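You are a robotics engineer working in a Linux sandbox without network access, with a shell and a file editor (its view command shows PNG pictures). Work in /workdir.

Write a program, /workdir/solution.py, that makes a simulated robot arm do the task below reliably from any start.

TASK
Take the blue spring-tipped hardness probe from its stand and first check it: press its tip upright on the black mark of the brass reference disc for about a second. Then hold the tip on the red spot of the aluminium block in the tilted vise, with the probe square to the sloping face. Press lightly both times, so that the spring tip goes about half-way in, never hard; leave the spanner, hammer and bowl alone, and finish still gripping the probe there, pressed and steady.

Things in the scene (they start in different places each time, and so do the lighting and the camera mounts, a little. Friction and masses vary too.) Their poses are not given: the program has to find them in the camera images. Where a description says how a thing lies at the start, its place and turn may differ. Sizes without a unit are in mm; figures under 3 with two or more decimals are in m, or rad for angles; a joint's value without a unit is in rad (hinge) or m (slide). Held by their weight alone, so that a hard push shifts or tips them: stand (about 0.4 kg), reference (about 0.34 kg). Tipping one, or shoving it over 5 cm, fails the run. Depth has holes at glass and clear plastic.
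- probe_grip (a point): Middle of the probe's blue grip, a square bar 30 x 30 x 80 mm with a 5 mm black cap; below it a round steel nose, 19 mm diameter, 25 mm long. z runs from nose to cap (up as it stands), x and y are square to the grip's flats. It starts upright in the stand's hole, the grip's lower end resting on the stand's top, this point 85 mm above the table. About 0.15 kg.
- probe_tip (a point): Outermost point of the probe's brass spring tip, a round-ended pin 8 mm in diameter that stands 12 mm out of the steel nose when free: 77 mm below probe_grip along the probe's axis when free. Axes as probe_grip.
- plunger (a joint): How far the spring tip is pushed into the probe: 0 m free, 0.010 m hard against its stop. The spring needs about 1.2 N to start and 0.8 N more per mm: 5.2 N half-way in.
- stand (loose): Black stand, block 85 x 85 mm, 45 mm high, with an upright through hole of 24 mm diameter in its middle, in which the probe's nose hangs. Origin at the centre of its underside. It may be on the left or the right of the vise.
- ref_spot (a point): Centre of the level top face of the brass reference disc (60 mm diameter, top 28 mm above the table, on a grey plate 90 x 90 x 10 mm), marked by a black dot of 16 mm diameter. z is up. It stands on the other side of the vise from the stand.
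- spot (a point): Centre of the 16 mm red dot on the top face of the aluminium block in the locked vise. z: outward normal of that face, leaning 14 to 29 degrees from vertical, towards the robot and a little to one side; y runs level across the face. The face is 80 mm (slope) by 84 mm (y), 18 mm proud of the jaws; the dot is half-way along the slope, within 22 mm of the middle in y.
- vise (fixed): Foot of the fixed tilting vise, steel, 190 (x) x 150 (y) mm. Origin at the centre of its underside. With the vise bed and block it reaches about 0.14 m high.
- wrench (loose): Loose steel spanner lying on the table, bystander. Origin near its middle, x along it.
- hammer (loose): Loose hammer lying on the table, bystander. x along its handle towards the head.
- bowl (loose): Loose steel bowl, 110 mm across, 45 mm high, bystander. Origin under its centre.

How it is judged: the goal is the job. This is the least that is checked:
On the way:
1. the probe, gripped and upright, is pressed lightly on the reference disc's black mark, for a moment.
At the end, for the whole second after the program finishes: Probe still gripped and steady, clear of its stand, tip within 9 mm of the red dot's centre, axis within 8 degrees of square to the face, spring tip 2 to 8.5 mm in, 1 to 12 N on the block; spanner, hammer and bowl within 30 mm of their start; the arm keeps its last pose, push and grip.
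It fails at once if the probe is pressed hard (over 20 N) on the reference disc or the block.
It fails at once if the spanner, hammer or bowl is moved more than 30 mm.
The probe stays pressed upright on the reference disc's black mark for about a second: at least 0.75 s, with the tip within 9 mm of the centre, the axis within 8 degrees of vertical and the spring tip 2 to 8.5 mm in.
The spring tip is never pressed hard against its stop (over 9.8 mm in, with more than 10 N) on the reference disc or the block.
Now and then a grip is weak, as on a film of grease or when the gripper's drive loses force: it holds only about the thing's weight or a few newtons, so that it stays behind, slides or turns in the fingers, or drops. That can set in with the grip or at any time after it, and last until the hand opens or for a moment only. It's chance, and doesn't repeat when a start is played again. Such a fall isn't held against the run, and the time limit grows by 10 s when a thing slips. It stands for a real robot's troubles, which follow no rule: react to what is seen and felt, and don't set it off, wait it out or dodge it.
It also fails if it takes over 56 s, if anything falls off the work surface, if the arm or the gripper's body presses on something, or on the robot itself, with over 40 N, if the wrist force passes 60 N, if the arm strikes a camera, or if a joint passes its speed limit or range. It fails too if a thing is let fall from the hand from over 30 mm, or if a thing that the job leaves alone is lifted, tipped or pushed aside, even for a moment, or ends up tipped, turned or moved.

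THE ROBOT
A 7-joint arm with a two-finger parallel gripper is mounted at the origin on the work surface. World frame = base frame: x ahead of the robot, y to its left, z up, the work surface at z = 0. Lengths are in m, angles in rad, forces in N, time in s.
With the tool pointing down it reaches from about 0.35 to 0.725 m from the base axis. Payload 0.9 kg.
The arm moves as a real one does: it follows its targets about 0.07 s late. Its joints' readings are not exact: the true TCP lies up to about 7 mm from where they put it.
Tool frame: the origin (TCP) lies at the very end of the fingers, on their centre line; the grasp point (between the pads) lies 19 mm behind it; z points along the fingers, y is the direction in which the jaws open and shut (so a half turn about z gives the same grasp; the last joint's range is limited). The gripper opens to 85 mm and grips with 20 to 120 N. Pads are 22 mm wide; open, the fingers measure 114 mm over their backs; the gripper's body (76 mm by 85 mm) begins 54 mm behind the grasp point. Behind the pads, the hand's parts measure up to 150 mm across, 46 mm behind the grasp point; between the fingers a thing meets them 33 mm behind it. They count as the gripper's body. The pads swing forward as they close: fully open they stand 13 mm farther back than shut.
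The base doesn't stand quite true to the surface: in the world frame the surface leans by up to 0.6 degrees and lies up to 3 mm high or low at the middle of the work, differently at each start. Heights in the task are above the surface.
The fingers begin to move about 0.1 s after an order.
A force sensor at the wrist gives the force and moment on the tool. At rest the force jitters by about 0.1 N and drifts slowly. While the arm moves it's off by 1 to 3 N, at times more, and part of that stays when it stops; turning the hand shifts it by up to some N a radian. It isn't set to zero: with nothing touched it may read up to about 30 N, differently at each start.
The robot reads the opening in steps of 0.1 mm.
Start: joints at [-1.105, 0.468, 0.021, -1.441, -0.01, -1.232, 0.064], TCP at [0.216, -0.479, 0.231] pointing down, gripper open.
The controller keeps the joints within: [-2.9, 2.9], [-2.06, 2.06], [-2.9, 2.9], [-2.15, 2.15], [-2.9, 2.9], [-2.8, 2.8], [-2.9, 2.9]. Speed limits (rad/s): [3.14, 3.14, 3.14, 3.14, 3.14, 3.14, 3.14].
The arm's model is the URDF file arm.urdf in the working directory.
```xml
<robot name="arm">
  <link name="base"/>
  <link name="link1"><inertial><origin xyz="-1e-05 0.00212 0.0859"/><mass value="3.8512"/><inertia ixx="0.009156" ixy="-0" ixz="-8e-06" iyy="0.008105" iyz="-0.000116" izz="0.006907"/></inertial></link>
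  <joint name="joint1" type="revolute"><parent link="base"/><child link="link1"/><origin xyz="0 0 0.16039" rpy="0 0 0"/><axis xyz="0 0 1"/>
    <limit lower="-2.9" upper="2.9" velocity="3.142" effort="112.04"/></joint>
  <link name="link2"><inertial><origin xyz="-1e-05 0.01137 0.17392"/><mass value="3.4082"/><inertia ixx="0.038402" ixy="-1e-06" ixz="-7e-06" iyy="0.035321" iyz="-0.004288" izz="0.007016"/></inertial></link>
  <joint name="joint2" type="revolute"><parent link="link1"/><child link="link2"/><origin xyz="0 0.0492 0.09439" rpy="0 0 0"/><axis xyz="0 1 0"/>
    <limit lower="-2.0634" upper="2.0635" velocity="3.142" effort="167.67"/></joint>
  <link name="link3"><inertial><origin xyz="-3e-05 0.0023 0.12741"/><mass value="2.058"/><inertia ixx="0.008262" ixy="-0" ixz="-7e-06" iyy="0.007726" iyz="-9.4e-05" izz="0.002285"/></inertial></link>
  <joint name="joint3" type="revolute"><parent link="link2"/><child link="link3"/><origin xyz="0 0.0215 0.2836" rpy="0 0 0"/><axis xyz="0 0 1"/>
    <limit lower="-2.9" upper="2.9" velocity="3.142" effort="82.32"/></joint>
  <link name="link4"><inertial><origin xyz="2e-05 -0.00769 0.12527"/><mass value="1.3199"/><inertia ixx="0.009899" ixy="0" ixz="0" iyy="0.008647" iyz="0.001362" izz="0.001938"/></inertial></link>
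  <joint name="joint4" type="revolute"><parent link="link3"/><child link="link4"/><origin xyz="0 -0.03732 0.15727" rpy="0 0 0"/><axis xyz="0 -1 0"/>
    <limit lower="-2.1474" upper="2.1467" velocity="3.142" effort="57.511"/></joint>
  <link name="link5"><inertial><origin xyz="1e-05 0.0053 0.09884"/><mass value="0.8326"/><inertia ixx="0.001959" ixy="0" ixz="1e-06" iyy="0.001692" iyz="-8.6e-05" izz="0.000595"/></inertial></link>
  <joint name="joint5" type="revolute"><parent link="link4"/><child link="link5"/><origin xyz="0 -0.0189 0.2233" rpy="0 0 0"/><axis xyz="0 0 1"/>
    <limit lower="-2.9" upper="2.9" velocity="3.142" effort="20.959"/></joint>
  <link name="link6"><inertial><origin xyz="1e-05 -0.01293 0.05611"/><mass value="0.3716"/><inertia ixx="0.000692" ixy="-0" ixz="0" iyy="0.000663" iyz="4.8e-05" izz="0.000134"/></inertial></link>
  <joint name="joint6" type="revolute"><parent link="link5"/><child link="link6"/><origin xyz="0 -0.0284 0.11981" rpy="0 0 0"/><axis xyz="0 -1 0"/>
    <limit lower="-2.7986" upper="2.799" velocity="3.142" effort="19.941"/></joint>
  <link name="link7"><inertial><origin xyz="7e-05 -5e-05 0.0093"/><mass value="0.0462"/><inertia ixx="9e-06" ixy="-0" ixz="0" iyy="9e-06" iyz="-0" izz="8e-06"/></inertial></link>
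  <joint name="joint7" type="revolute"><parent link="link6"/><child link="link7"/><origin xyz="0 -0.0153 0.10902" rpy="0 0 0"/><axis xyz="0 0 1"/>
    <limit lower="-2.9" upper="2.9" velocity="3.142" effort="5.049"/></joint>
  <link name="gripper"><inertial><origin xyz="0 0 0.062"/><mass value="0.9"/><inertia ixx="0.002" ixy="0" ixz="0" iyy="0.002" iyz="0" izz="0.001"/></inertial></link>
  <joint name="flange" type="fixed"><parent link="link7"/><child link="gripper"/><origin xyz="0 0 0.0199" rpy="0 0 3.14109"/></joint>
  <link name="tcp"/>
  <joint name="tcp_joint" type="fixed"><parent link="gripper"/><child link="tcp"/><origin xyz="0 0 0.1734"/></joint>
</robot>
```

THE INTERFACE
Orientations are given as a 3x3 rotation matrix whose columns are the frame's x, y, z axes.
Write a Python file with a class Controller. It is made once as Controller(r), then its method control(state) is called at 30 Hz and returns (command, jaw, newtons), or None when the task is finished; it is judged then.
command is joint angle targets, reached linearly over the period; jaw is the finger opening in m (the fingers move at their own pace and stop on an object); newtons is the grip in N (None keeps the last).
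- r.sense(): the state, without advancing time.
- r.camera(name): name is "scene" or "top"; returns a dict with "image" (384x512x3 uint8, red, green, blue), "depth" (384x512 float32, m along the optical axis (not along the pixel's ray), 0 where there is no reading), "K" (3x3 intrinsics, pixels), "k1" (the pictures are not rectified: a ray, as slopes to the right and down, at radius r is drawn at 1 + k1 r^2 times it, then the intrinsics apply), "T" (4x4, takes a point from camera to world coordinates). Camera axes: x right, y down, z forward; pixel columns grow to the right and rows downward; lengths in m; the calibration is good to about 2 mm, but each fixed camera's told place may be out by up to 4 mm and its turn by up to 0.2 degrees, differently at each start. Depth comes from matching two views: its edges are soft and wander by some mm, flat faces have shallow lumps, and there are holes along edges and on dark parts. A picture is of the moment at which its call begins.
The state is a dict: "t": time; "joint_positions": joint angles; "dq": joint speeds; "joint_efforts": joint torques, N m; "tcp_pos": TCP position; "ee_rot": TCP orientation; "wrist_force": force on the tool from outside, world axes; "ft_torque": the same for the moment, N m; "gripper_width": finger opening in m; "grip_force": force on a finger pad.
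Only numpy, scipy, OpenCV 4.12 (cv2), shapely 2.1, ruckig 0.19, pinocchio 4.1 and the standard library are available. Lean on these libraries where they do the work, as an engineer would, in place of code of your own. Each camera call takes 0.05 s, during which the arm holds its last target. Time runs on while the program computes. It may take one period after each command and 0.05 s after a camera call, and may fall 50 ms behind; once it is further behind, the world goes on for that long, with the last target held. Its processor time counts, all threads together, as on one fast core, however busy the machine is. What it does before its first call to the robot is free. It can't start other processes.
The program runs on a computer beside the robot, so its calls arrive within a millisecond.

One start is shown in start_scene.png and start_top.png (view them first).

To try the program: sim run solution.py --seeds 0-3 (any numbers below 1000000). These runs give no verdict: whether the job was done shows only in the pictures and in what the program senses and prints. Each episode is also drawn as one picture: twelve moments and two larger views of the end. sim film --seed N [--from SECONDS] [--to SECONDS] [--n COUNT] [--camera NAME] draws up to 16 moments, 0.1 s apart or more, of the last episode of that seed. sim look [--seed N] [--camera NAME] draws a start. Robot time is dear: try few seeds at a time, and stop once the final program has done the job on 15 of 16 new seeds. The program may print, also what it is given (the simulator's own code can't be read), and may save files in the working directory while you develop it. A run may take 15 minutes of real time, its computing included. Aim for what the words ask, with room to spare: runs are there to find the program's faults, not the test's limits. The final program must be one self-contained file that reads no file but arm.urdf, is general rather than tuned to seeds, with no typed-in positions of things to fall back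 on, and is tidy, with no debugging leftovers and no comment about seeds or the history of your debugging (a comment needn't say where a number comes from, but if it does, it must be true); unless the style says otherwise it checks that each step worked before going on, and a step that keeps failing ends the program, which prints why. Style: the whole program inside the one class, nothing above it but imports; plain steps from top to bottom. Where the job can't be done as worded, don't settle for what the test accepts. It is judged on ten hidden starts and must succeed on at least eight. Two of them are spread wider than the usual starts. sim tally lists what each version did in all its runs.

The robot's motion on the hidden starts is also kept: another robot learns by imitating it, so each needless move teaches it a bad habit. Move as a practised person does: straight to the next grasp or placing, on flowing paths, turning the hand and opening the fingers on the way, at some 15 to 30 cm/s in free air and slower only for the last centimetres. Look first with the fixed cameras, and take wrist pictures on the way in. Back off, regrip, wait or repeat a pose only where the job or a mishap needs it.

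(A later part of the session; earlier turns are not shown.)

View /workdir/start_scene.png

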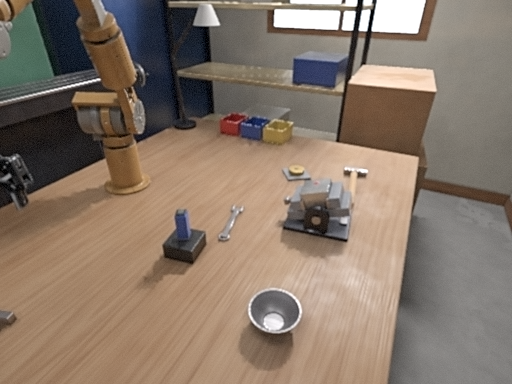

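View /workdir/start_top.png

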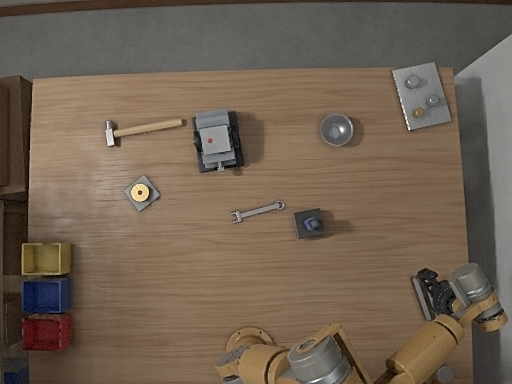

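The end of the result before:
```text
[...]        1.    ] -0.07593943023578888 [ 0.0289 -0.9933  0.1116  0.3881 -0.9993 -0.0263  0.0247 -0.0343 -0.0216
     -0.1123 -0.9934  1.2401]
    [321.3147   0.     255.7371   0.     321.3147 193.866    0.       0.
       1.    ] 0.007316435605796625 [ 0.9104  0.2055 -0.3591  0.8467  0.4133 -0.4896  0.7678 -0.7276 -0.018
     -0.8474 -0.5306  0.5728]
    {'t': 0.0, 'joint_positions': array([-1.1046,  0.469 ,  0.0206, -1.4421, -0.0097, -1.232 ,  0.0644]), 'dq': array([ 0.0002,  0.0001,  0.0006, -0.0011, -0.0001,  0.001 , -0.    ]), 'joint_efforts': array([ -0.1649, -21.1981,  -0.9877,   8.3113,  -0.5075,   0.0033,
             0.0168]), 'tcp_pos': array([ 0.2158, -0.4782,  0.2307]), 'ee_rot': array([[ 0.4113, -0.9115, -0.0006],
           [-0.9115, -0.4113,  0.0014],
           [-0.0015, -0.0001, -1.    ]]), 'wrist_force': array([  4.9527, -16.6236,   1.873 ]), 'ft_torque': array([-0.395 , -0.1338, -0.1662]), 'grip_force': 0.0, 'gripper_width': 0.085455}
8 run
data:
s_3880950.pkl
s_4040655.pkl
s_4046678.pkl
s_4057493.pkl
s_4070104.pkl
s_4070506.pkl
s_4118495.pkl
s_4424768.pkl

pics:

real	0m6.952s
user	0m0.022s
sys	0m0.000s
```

```bash
cd /workdir; i=0; for k in 4118495 4070104 4040655 4070506 4046678 4057493 4424768 3880950; do mv data/s_$k.pkl data/d$i.pkl; i=$((i+1)); done; ls data pics
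cat > v.py <<'E'
import pickle,numpy as np,cv2
D=[pickle.load(open(f'data/d{i}.pkl','rb')) for i in range(8)]
for n in('top','scene'):
    im=[d[n][0]['image'][...,::-1] for d in D]
    cv2.imwrite(f'pics/all_{n}.png',np.vstack([np.hstack(im[:3]),np.hstack(im[3:6]),np.hstack(im[6:8]+im[:1])]))
E
python v.py
```

View /workdir/pics/all_top.png

View /workdir/pics/all_scene.png

```text
data:
d0.pkl
d1.pkl
d2.pkl
d3.pkl
d4.pkl
d5.pkl
d6.pkl
d7.pkl

pics:
```

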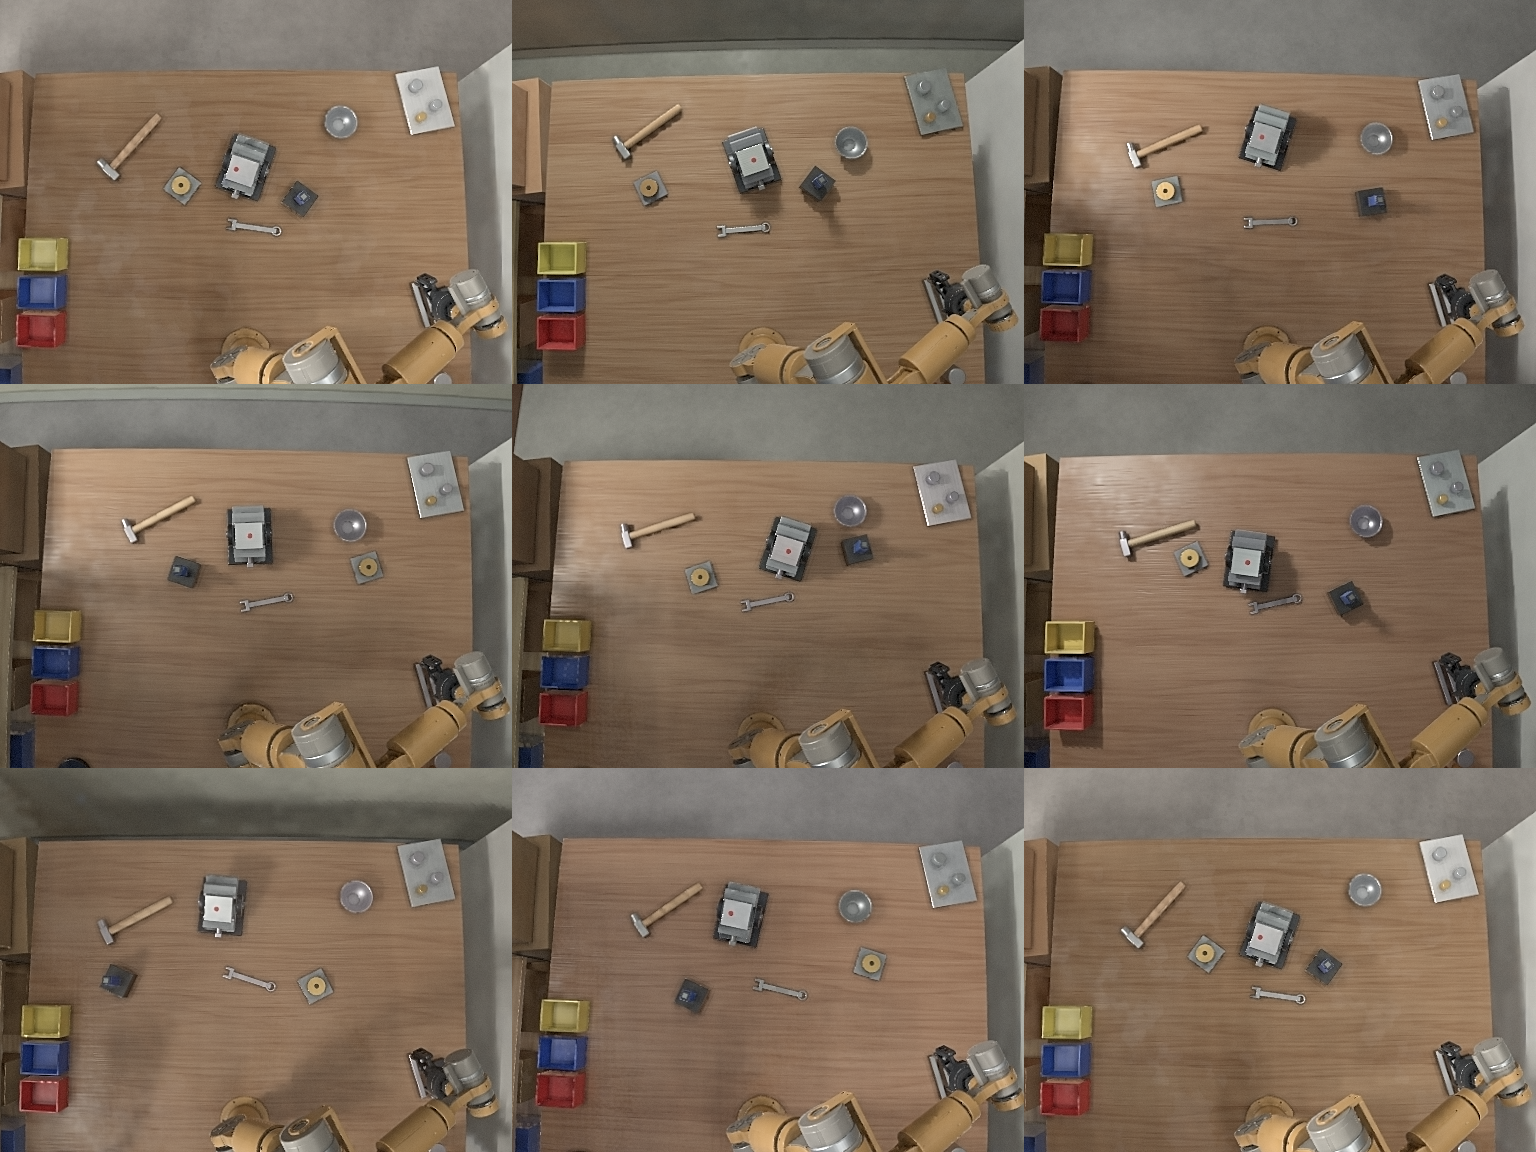

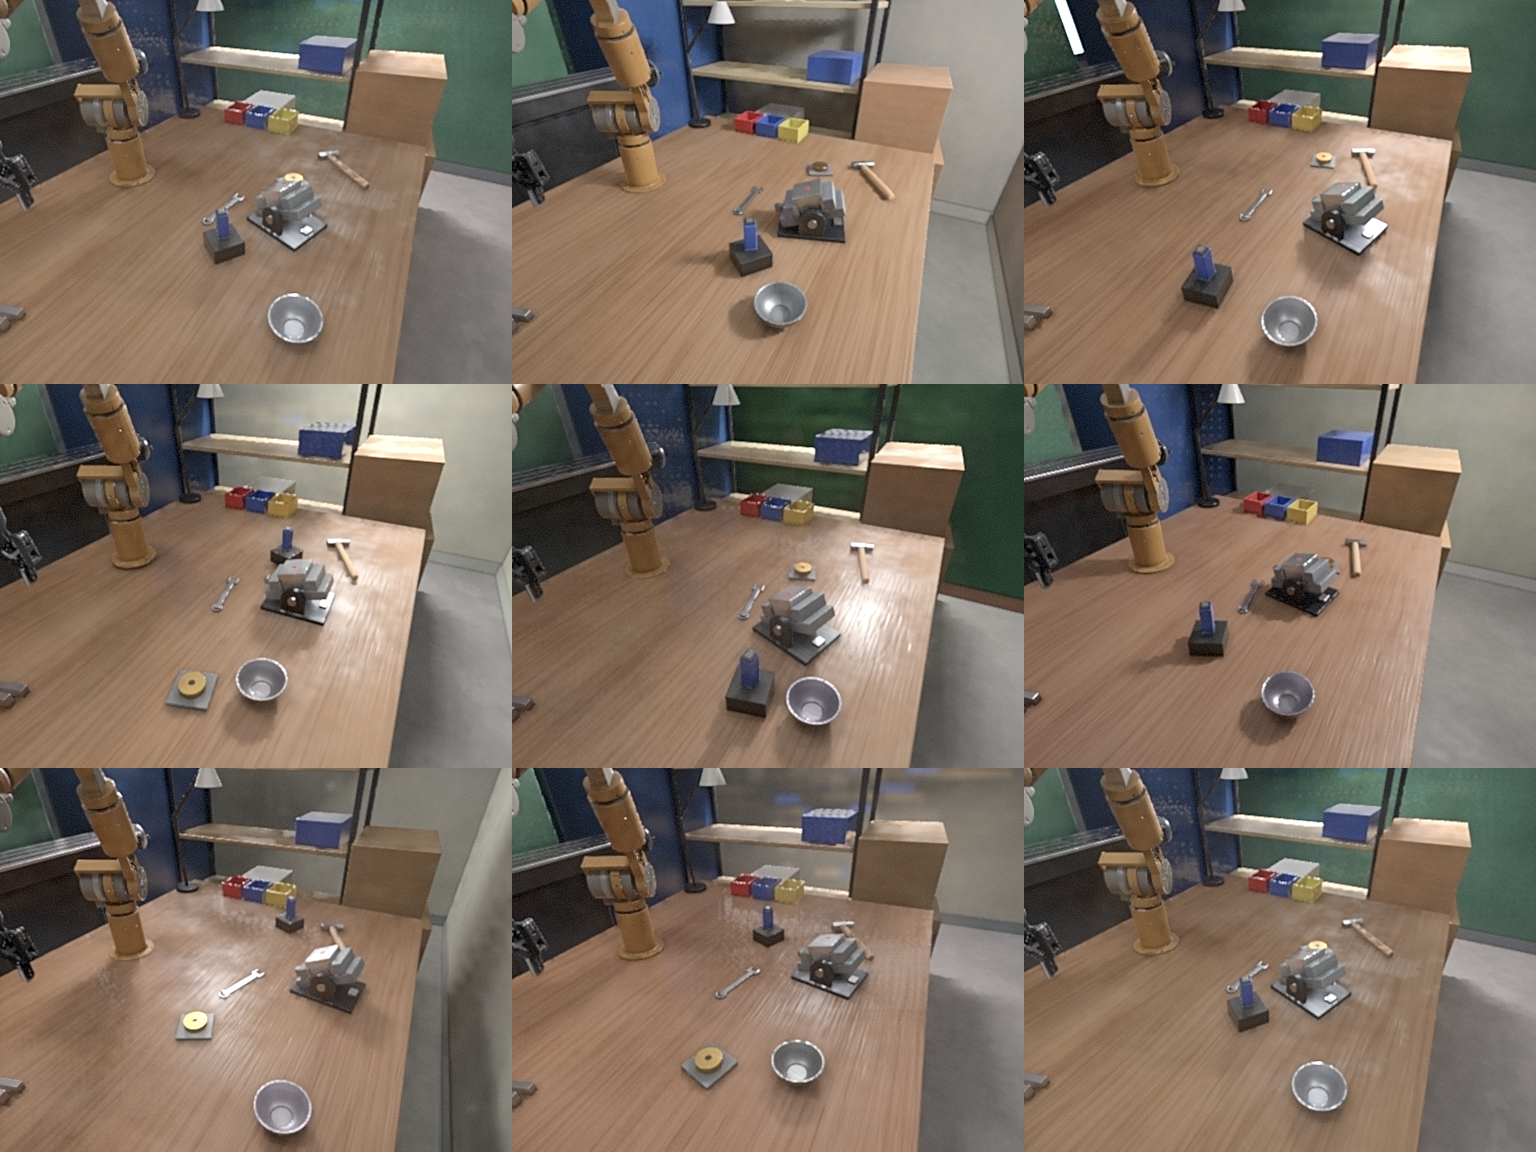

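```bash
cd /workdir; cat > cm.py <<'E'
import pickle,numpy as np,cv2
np.set_printoptions(precision=4,suppress=True,linewidth=170)
def load(i): return pickle.load(open(f'data/d{i}.pkl','rb'))
def rays(c,u,v):
    K=c['K'];x=(u-K[0,2])/K[0,0];y=(v-K[1,2])/K[1,1];a,b=x,y
    for _ in range(6):
        f=1+c['k1']*(a*a+b*b);a,b=x/f,y/f
    return np.stack([a,b,np.ones_like(a)],-1)@c['T'][:3,:3].T
def cloud(c,d=None):
    v,u=np.mgrid[:384,:512].astype(float)
    d=c['depth'] if d is None else d
    P=rays(c,u,v)*d[...,None]+c['T'][:3,3];P[d==0]=np.nan
    return P
def proj(c,P):
    p=(np.asarray(P)-c['T'][:3,3])@c['T'][:3,:3];s=p[...,:2]/p[...,2:];s=s*(1+c['k1']*(s*s).sum(-1,keepdims=True))
    return s*c['K'][0,0]+c['K'][:2,2]
E
cat > v.py <<'E'
from cm import *
L=[[(299,198),(181,185),(240,170)],[(306,183),(137,187),(241,160)],[(348,202),(141,190),(240,138)],[(183,187),(367,183),(250,152)],[(345,166),(188,193),(276,167)]]
rows=[]
for i,l in enumerate(L):
    d=load(i);c=d['top'][0];P=cloud(c);row=[]
    dd=np.array([x['depth'] for x in d['top']]);ok=(dd>0).all(0)
    t=P[240:320,100:400];A=t.reshape(-1,3);A=A[np.isfinite(A[:,0])];co=np.linalg.lstsq(np.c_[A[:,:2],np.ones(len(A))],A[:,2],rcond=None)[0]
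    print('temporal',np.median(dd.std(0,ddof=1)[240:320,100:400]),'plane',co,(A[:,2]-A[:,:2]@co[:2]-co[2]).std(), (d['top'][0]['image'].astype(float)-d['top'][1]['image']).std())
    for (u,v),(lo,hi) in zip(l,[(0,.14),(-.005,.04),(.08,.15)]):
        s=np.s_[v-28:v+28,u-28:u+28]
        z=P[s][...,2];h=cv2.applyColorMap(np.clip(np.nan_to_num((z-lo)/(hi-lo))*255,0,255).astype(np.uint8),cv2.COLORMAP_TURBO);h[np.isnan(z)]=255
        row+=[c['image'][s][...,::-1],h]
    rows.append(np.hstack(row))
cv2.imwrite('pics/z.png',cv2.resize(np.vstack(rows),None,fx=5,fy=5,interpolation=cv2.INTER_NEAREST))
L=[[(223,235),(280,200)],[(239,246),(298,198)],[(182,275),(315,202)],[(286,160),(295,190)],[(238,298),(285,220)]]
rows=[]
for i,l in enumerate(L):
    d=load(i);c=d['scene'][0];P=cloud(c);row=[]
    for (u,v),(lo,hi) in zip(l,[(0,.14),(.08,.15)]):
        s=np.s_[v-35:v+35,u-35:u+35]
        z=P[s][...,2];h=cv2.applyColorMap(np.clip(np.nan_to_num((z-lo)/(hi-lo))*255,0,255).astype(np.uint8),cv2.COLORMAP_TURBO);h[np.isnan(z)]=255
        row+=[c['image'][s][...,::-1],h]
    rows.append(np.vstack(row))
cv2.imwrite('pics/z2.png',cv2.resize(np.hstack(rows),None,fx=5,fy=5,interpolation=cv2.INTER_NEAREST))
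E
python v.py
```

View /workdir/pics/z.png

View /workdir/pics/z2.png

```text
temporal 0.002090169 plane [0.0013 0.007  0.0036] 0.0027724609369569014 2.5782601205093925
temporal 0.0021523407 plane [-0.0097  0.0025  0.0004] 0.002975927208452904 2.8458949121249937
temporal 0.0021467607 plane [ 0.0074  0.0065 -0.0015] 0.0028561270339351737 2.8996788752937928
temporal 0.0021805216 plane [ 0.0094  0.0001 -0.006 ] 0.011783567137100439 2.8432497479904066
temporal 0.0021661534 plane [-0.0048 -0.0016  0.0063] 0.0028422068892655357 2.898128741173883
```

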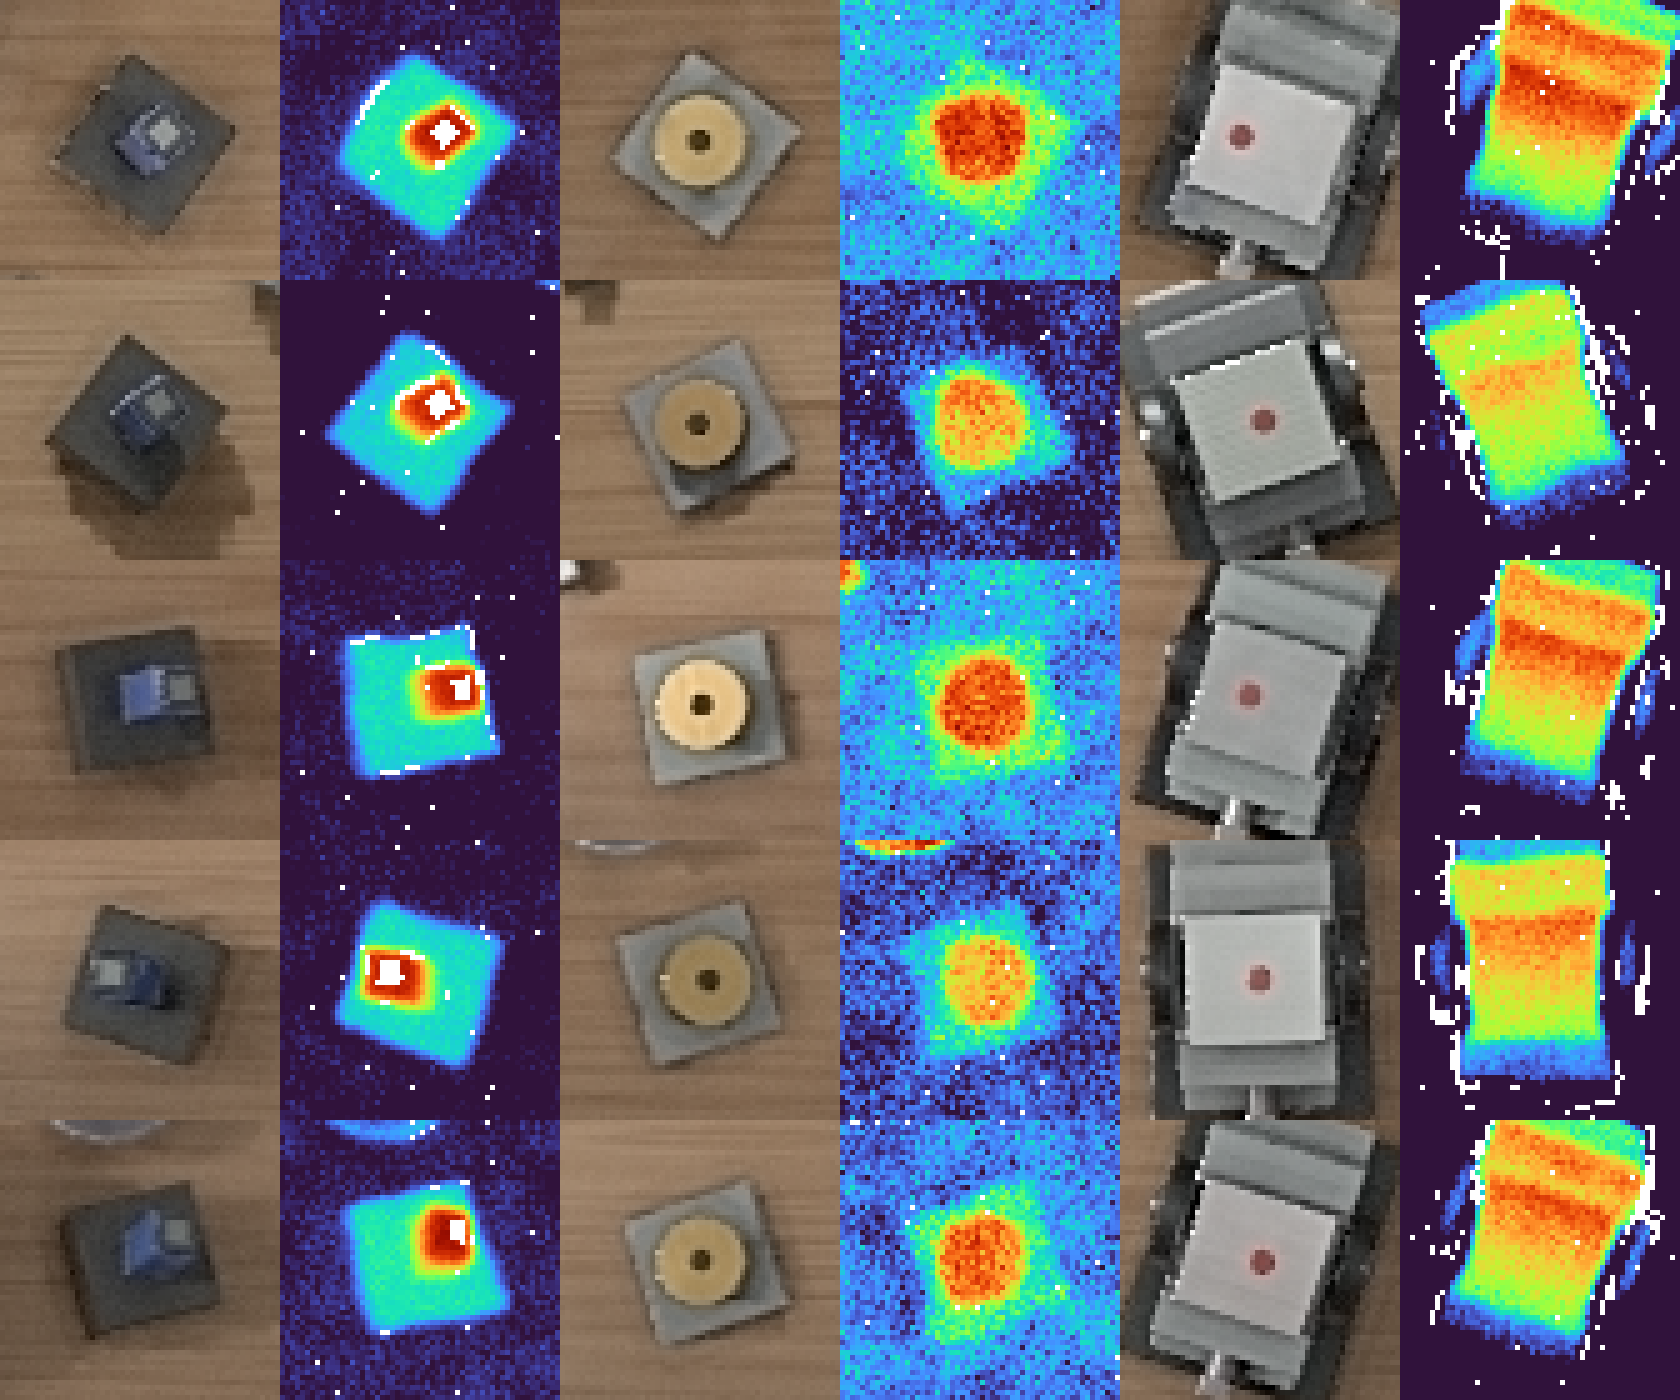

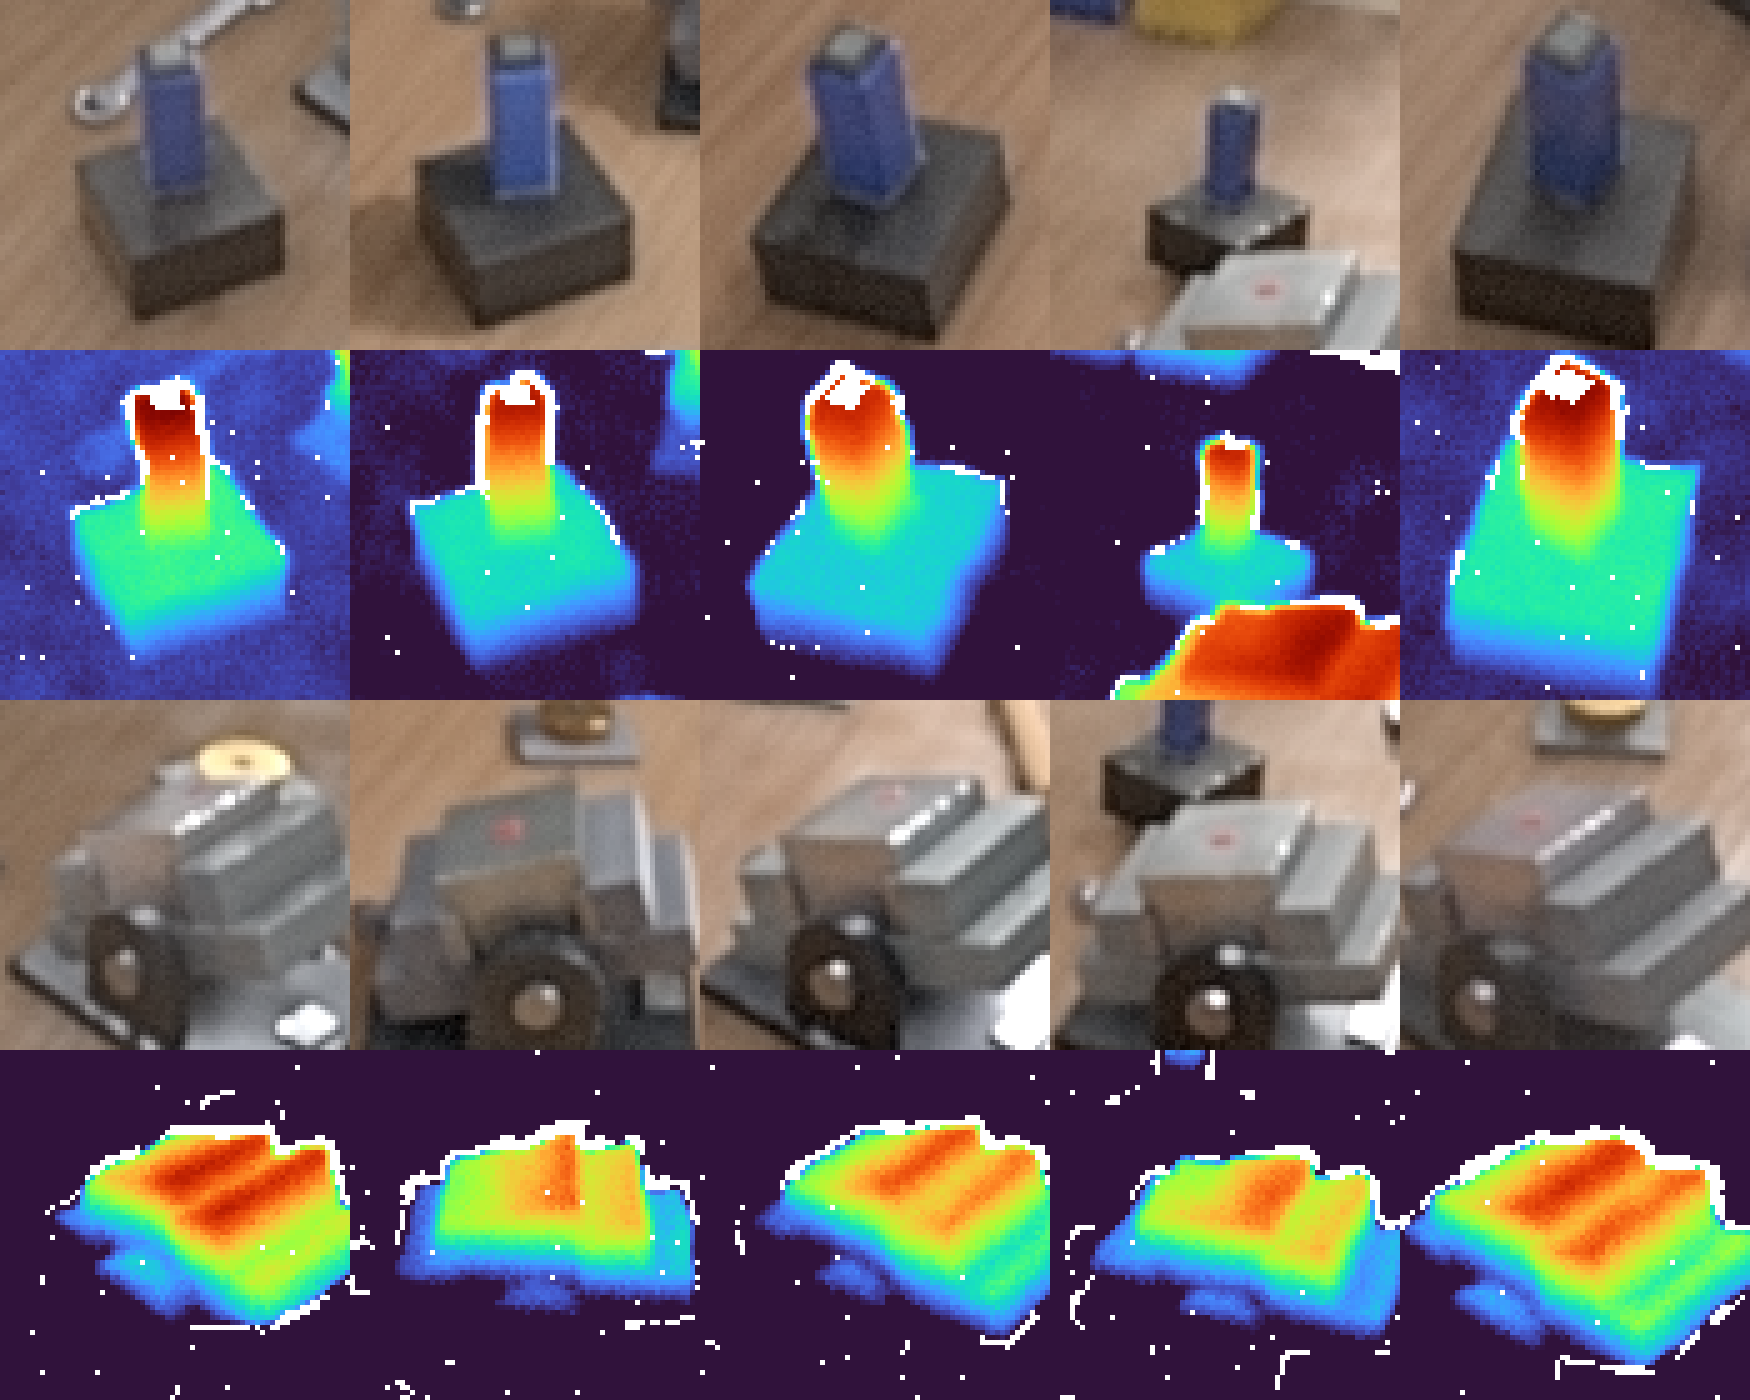

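```bash
cd /workdir; cat > p1.py <<'E'
import os;os.environ['OPENBLAS_NUM_THREADS']='1'
from cm import *
import time
from scipy.optimize import least_squares
from scipy.spatial.transform import Rotation as Ro
from scipy import ndimage as ni
def avg(cs):
    c=dict(cs[0]);c['image']=np.mean([x['image'] for x in cs],0).astype(np.float32);d=np.array([x['depth'] for x in cs]);c['depth']=d.sum(0)/np.maximum((d>0).sum(0),1);c['P']=cloud(c);return c
def plane(A,tol=(.02,.008,.005)):
    X=np.c_[A[:,:2],np.ones(len(A))];k=np.ones(len(A),bool)
    for t in tol:
        co=np.linalg.lstsq(X[k],A[k,2],rcond=None)[0];k=abs(X@co-A[:,2])<t
    return co
SQ=np.array([[-1,-1],[1,-1],[1,1],[-1,1]])
FACES=np.array([np.roll(np.c_[SQ[::s],np.full(4,s)],a,1) for a in range(3) for s in(1,-1)],float)
def cover(c,px,boxes):
    free=np.ones(len(px),np.float32);cols=[]
    for p,R,size in boxes:
        q=proj(c,p+(FACES*size/2)@R.T);e=np.roll(q,-1,1)-q
        vis=e[:,0,0]*e[:,1,1]-e[:,0,1]*e[:,1,0]<-1e-9
        q,e=q[vis],e[vis];n=e[...,::-1]*[1,-1]/np.linalg.norm(e,axis=2,keepdims=True)
        d=n.astype(np.float32)@px.T-(n*q).sum(2)[...,None].astype(np.float32)
        r=.5*np.tanh(d*1.8);a=(r[:,0]+r[:,2]).clip(0)*(r[:,1]+r[:,3]).clip(0)
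        cols.append(a*free);free=free*(1-a.sum(0)).clip(0)
    return np.vstack(cols),free
def patch(c,boxes,m=5):
    q=np.vstack([proj(c,p+(FACES*s/2)@R.T).reshape(-1,2) for p,R,s in boxes])
    M=np.zeros((384,512),np.uint8);cv2.fillConvexPoly(M,cv2.convexHull(q.round().astype(np.int32)),1);M=cv2.dilate(M,cv2.getStructuringElement(2,(2*m+1,)*2))
    z=(boxes[0][0]-c['T'][:3,3])@c['T'][:3,2]
    near=cv2.dilate(((c['depth']>0)&(c['depth']<z-.06)).astype(np.uint8),np.ones((7,7)))
    v,u=np.nonzero(M&~near);px=np.c_[u,v].astype(np.float32)
    g=(px-px.min(0))/np.ptp(px,axis=0)*3;h=(1-abs(g.T[:,None]-np.arange(4,dtype=np.float32)[:,None])).clip(0)
    B=(h[0][:,None]*h[1]).reshape(16,-1);I=c['image'][v,u]
    I=np.sqrt(I)*16;y=I.mean(1,keepdims=True);I=y+2*(I-y)
    def res(bx,show=False):
        a,f=cover(c,px,bx);A=np.vstack([a,B*f]);m=A.T@np.linalg.solve(A@A.T+1e-3*np.eye(len(A)),A@I)
        if show:
            o=np.zeros((2,384,512,3));o[0,v,u]=I;o[1,v,u]=m;cu,cv=px.mean(0).astype(int);return np.vstack(np.pad(o,((0,0),(40,40),(40,40),(0,0)))[:,cv:cv+80,cu+10:cu+70])
        r=m-I;return (r/(1+(r*r).sum(1,keepdims=True)/25**2)**.25).ravel()
    return res
def probe(p,R): return [(p+R[:,2]*.0455,R,np.array([.018,.018,0])),(p+R[:,2]*.0425,R,np.array([.028,.028,.005])),(p,R,np.array([.03,.03,.08]))]
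Rz=lambda a:Ro.from_rotvec([0,0,a]).as_matrix()
def hit(c,uv,z):
    r=rays(c,np.array(uv[0]),np.array(uv[1]));o=c['T'][:3,3];return o+r*(z-o[2])/r[2]
if __name__=='__main__':
  out=[]
  for i in range(8):
    d=load(i);top,sc=avg(d['top']),avg(d['scene'])
    for c in(top,sc):
        P=c['P'];r=np.hypot(P[...,0],P[...,1]);c['w']=(r>.3)&(r<.8)&(P[...,0]>.2)&(abs(P[...,1])<.56)
        A=P[c['w']&(abs(P[...,2])<.03)];c['pl']=co=plane(A);c['h']=P[...,2]-P[...,:2]@co[:2]-co[2]
    print(i,'planes',top['pl'][:2],sc['pl'][:2],top['pl']@[.55,0,1],sc['pl']@[.55,0,1])
    I=sc['image'];b=(I[...,2]-I[...,:2].max(2)>15)&sc['w']&(sc['h']>.05)&(sc['h']<.13)
    p0=np.median(sc['P'][b],0);k=(np.linalg.norm(top['P'][...,:2]-p0[:2],axis=2)<.05)&(top['h']>.11);p0=top['P'][k].mean(0);p0[2]=top['pl']@[*p0[:2],1]+.085
    def bx(x): return probe(p0+x[:3]/1000,Rz(x[3]/30))+[(p0+x[:3]/1000-[0,0,.0625],Rz(x[4]/60),np.array([.085,.085,.045]))]
    t=time.time()
    k=(np.linalg.norm(top['P'][...,:2]-p0[:2],axis=2)<.065)&(abs(top['h']-.045)<.008);ys=np.radians(cv2.minAreaRect(top['P'][k][:,:2].astype(np.float32))[2])
    x=np.array([0,0,0,ys*30,ys*60,0]);lat=sc['T'][:3,0]
    sh=lambda x:x+np.r_[lat*x[5],0,0,0]
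    for it in range(2):
        ft,fs=patch(top,bx(x)),patch(sc,bx(sh(x)));f=lambda x:np.r_[ft(bx(x)),fs(bx(sh(x)))]
        if it:
            cs=[(f(x+np.eye(6)[3]*a*30)**2).sum() for a in np.radians(np.arange(0,90,10))];x[3]+=np.radians(10*np.argmin(cs))*30;print(np.round(np.array(cs)/min(cs),2))
        s=least_squares(lambda y:f(y-100),x+100,diff_step=1e-3,max_nfev=15,ftol=1e-4);x=s.x-100
    print(' p0',p0,x[[0,1,2,5]],'yaw',np.degrees([x[3]/30,x[4]/60])%90,time.time()-t,s.nfev)
    for ff,xx in((ft,x),(fs,sh(x))):
        s=least_squares(lambda y:ff(bx(xx+np.r_[y[0]-100,y[1]-100,0,y[2]-100,0,0])[:3]+bx(xx)[3:]),np.full(3,100.),diff_step=1e-3);print('   own',s.x-100)
    out.append(np.vstack([ft(bx(x),1),fs(bx(sh(x)),1)]))
    I=top['image'];red=I[...,0]-I[...,1];R=cv2.GaussianBlur(red,(0,0),1.5)-cv2.GaussianBlur(red,(0,0),4)
    m=ni.binary_erosion(ni.binary_closing(top['w']&(top['h']>.08)&(top['h']<.17)),iterations=4);v,u=np.unravel_index(np.argmax(R*m),m.shape);sp=top['P'][v,u]
    for c in(top,sc):
      for rad in(.02,.028):
        q=sp.copy()
        if c is sc: uu,vv=proj(sc,sp+[0,0,x[2]/1000]+lat*x[5]/1000).round().astype(int);q=sc['P'][vv,uu]
        A=c['P'][np.linalg.norm(c['P']-q,axis=2)<rad];co=plane(A);print('   face',q,len(A),np.degrees([np.arctan(np.hypot(*co[:2])),np.arctan2(co[1],co[0])]))
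  cv2.imwrite('pics/z.png',cv2.resize(np.hstack(out)[...,::-1].clip(0,255).astype(np.uint8),None,fx=3.5,fy=3.5,interpolation=0))
E
python p1.py
```

View /workdir/pics/z.png

```text
0 planes [-0.0007  0.0067] [-0.0032  0.0108] 0.00382842072599582 0.009994179677216162
[1.   1.07 1.16 1.22 1.24 1.22 1.17 1.1  1.03]
 p0 [ 0.5003 -0.1727  0.0877] [ 0.4763 -1.5087  3.0453 -5.7021] yaw [42.1754 53.0718] 0.32823753356933594 4
   own [ 0.3654 -0.4293  0.9718]
   own [-1.3442  1.3015 -0.8827]
   face [0.5845 0.0261 0.1264] 127 [ 29.7257 -26.1231]
   face [0.5845 0.0261 0.1264] 236 [ 28.1839 -28.2864]
   face [0.574  0.035  0.1231] 26 [ 26.4508 -29.0735]
   face [0.574  0.035  0.1231] 44 [ 26.519  -30.9269]
1 planes [-0.0088  0.0031] [-0.0072  0.0045] -0.004768810351310472 0.0004560351052037663
[1.   1.05 1.12 1.18 1.2  1.17 1.11 1.05 1.02]
 p0 [ 0.5469 -0.1823  0.0797] [ 1.2075 -2.7479 -2.7957 -1.0664] yaw [37.0694 51.2615] 0.34816455841064453 15
   own [ 0.2972 -0.2876  2.4963]
   own [-1.2911  6.2521 -0.1614]
   face [0.6173 0.0236 0.1191] 136 [13.3241 16.4765]
   face [0.6173 0.0236 0.1191] 255 [15.645  18.4943]
   face [0.6195 0.0114 0.1238] 74 [20.4618 16.185 ]
   face [0.6195 0.0114 0.1238] 141 [20.2052 14.5302]
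2 planes [0.0054 0.0069] [0.004  0.0133] 0.0017918961714965848 -0.00018864365657656574
[1.   1.02 1.04 1.09 1.15 1.11 1.07 1.05 1.02]
 p0 [ 0.498  -0.3363  0.0842] [-0.01   -1.8001  0.6645 -2.313 ] yaw [5.0355 9.9407] 0.26714611053466797 8
   own [-0.3143 -1.0123 -2.0806]
   own [-2.3283  1.2198 11.1993]
   face [0.6869 0.0298 0.1237] 132 [ 19.5644 -15.6485]
   face [0.6869 0.0298 0.1237] 247 [ 20.5879 -16.4896]
   face [0.6845 0.031  0.1226] 48 [ 23.913  -20.3254]
   face [0.6845 0.031  0.1226] 89 [ 24.3487 -20.937 ]
3 planes [0.0107 0.0005] [0.012  0.0037] -0.00044836430276002596 -0.0011489344208174155
[1.   1.07 1.09 1.13 1.2  1.23 1.22 1.16 1.06]
 p0 [0.5077 0.2345 0.0842] [ 2.9346  0.8323 -1.9097 -0.3979] yaw [ 6.9679 73.6396] 0.1278676986694336 2
   own [-0.1448  0.4414 -2.7478]
   own [-1.8836  2.414   1.5276]
   face [0.6206 0.0175 0.1248] 137 [17.8647 -4.1173]
   face [0.6206 0.0175 0.1248] 258 [17.9441 -0.2762]
   face [0.6219 0.0133 0.1253] 62 [22.4906  1.3624]
   face [0.6219 0.0133 0.1253] 127 [20.3319  0.1454]
4 planes [-0.0071 -0.0017] [-0.007  0.002] 0.0028686350164415565 0.005624326956589634
[1.   1.04 1.14 1.11 1.08 1.08 1.08 1.05 1.02]
 p0 [ 0.6182 -0.3055  0.0879] [ 1.8697 -3.535   0.6793  1.6063] yaw [12.0678 14.1281] 0.2106480598449707 4
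   own [-0.3022 -1.0166 -6.8459]
   own [-0.0285  0.0383  2.1812]
   face [ 0.5965 -0.0758  0.1251] 130 [ 22.0214 -13.7482]
   face [ 0.5965 -0.0758  0.1251] 248 [ 22.9138 -14.9997]
   face [ 0.5995 -0.0814  0.1295] 66 [ 22.5587 -13.2766]
   face [ 0.5995 -0.0814  0.1295] 126 [ 22.9827 -14.0749]
5 planes [0.0009 0.0092] [-0.0017  0.0099] -0.006607006109795974 0.001683527139098213
[1.   1.11 1.21 1.31 1.4  1.43 1.4  1.31 1.14]
 p0 [ 0.4361 -0.2409  0.0761] [ 1.2542 -2.4771  3.2296  0.1474] yaw [31.6229 24.6989] 0.12931013107299805 3
   own [ 0.2639 -0.1378  1.5101]
   own [-0.6419  1.2707 -0.8657]
   face [0.548  0.0701 0.1213] 137 [12.6033 -3.6842]
   face [0.548  0.0701 0.1213] 260 [12.5266 -3.3639]
   face [0.552  0.0632 0.1285] 51 [ 11.9004 -20.329 ]
   face [0.552  0.0632 0.1285] 100 [ 12.8079 -11.4191]
6 planes [-0.0058 -0.0014] [-0.0053  0.0047] -1.430668451923335e-05 0.004063548718101
[1.02 1.   1.05 1.06 1.07 1.1  1.12 1.11 1.07]
 p0 [0.4531 0.4149 0.0849] [-0.1556  3.7556  5.2485  3.4797] yaw [ 5.4435 66.6131] 0.19178271293640137 6
   own [-0.3185  0.3321 -0.4005]
   own [ 0.1632  1.378  -0.5021]
   face [0.6758 0.0898 0.1203] 124 [27.7288 -1.7644]
   face [0.6758 0.0898 0.1203] 240 [28.9917 -2.5652]
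   face [0.6768 0.0969 0.1221] 49 [32.5608 -0.8006]
   face [0.6768 0.0969 0.1221] 86 [31.0936 -1.5817]
7 planes [0.0073 0.0073] [0.0037 0.0107] 0.00284100429283303 0.0029933619605783234
[1.08 1.05 1.02 1.   1.04 1.05 1.03 1.06 1.08]
 p0 [0.397  0.2335 0.0884] [-1.0665  1.6541  1.3612  3.1565] yaw [ 8.5116 66.362 ] 0.20947957038879395 8
   own [  0.55    -0.2504 -11.6297]
   own [-0.5982  0.0847  2.0421]
   face [0.6497 0.1092 0.1296] 129 [ 18.5316 -16.8307]
   face [0.6497 0.1092 0.1296] 240 [ 19.2293 -21.772 ]
   face [0.6507 0.1186 0.1273] 33 [ 20.5205 -31.4526]
   face [0.6507 0.1186 0.1273] 64 [ 20.2073 -25.112 ]
```

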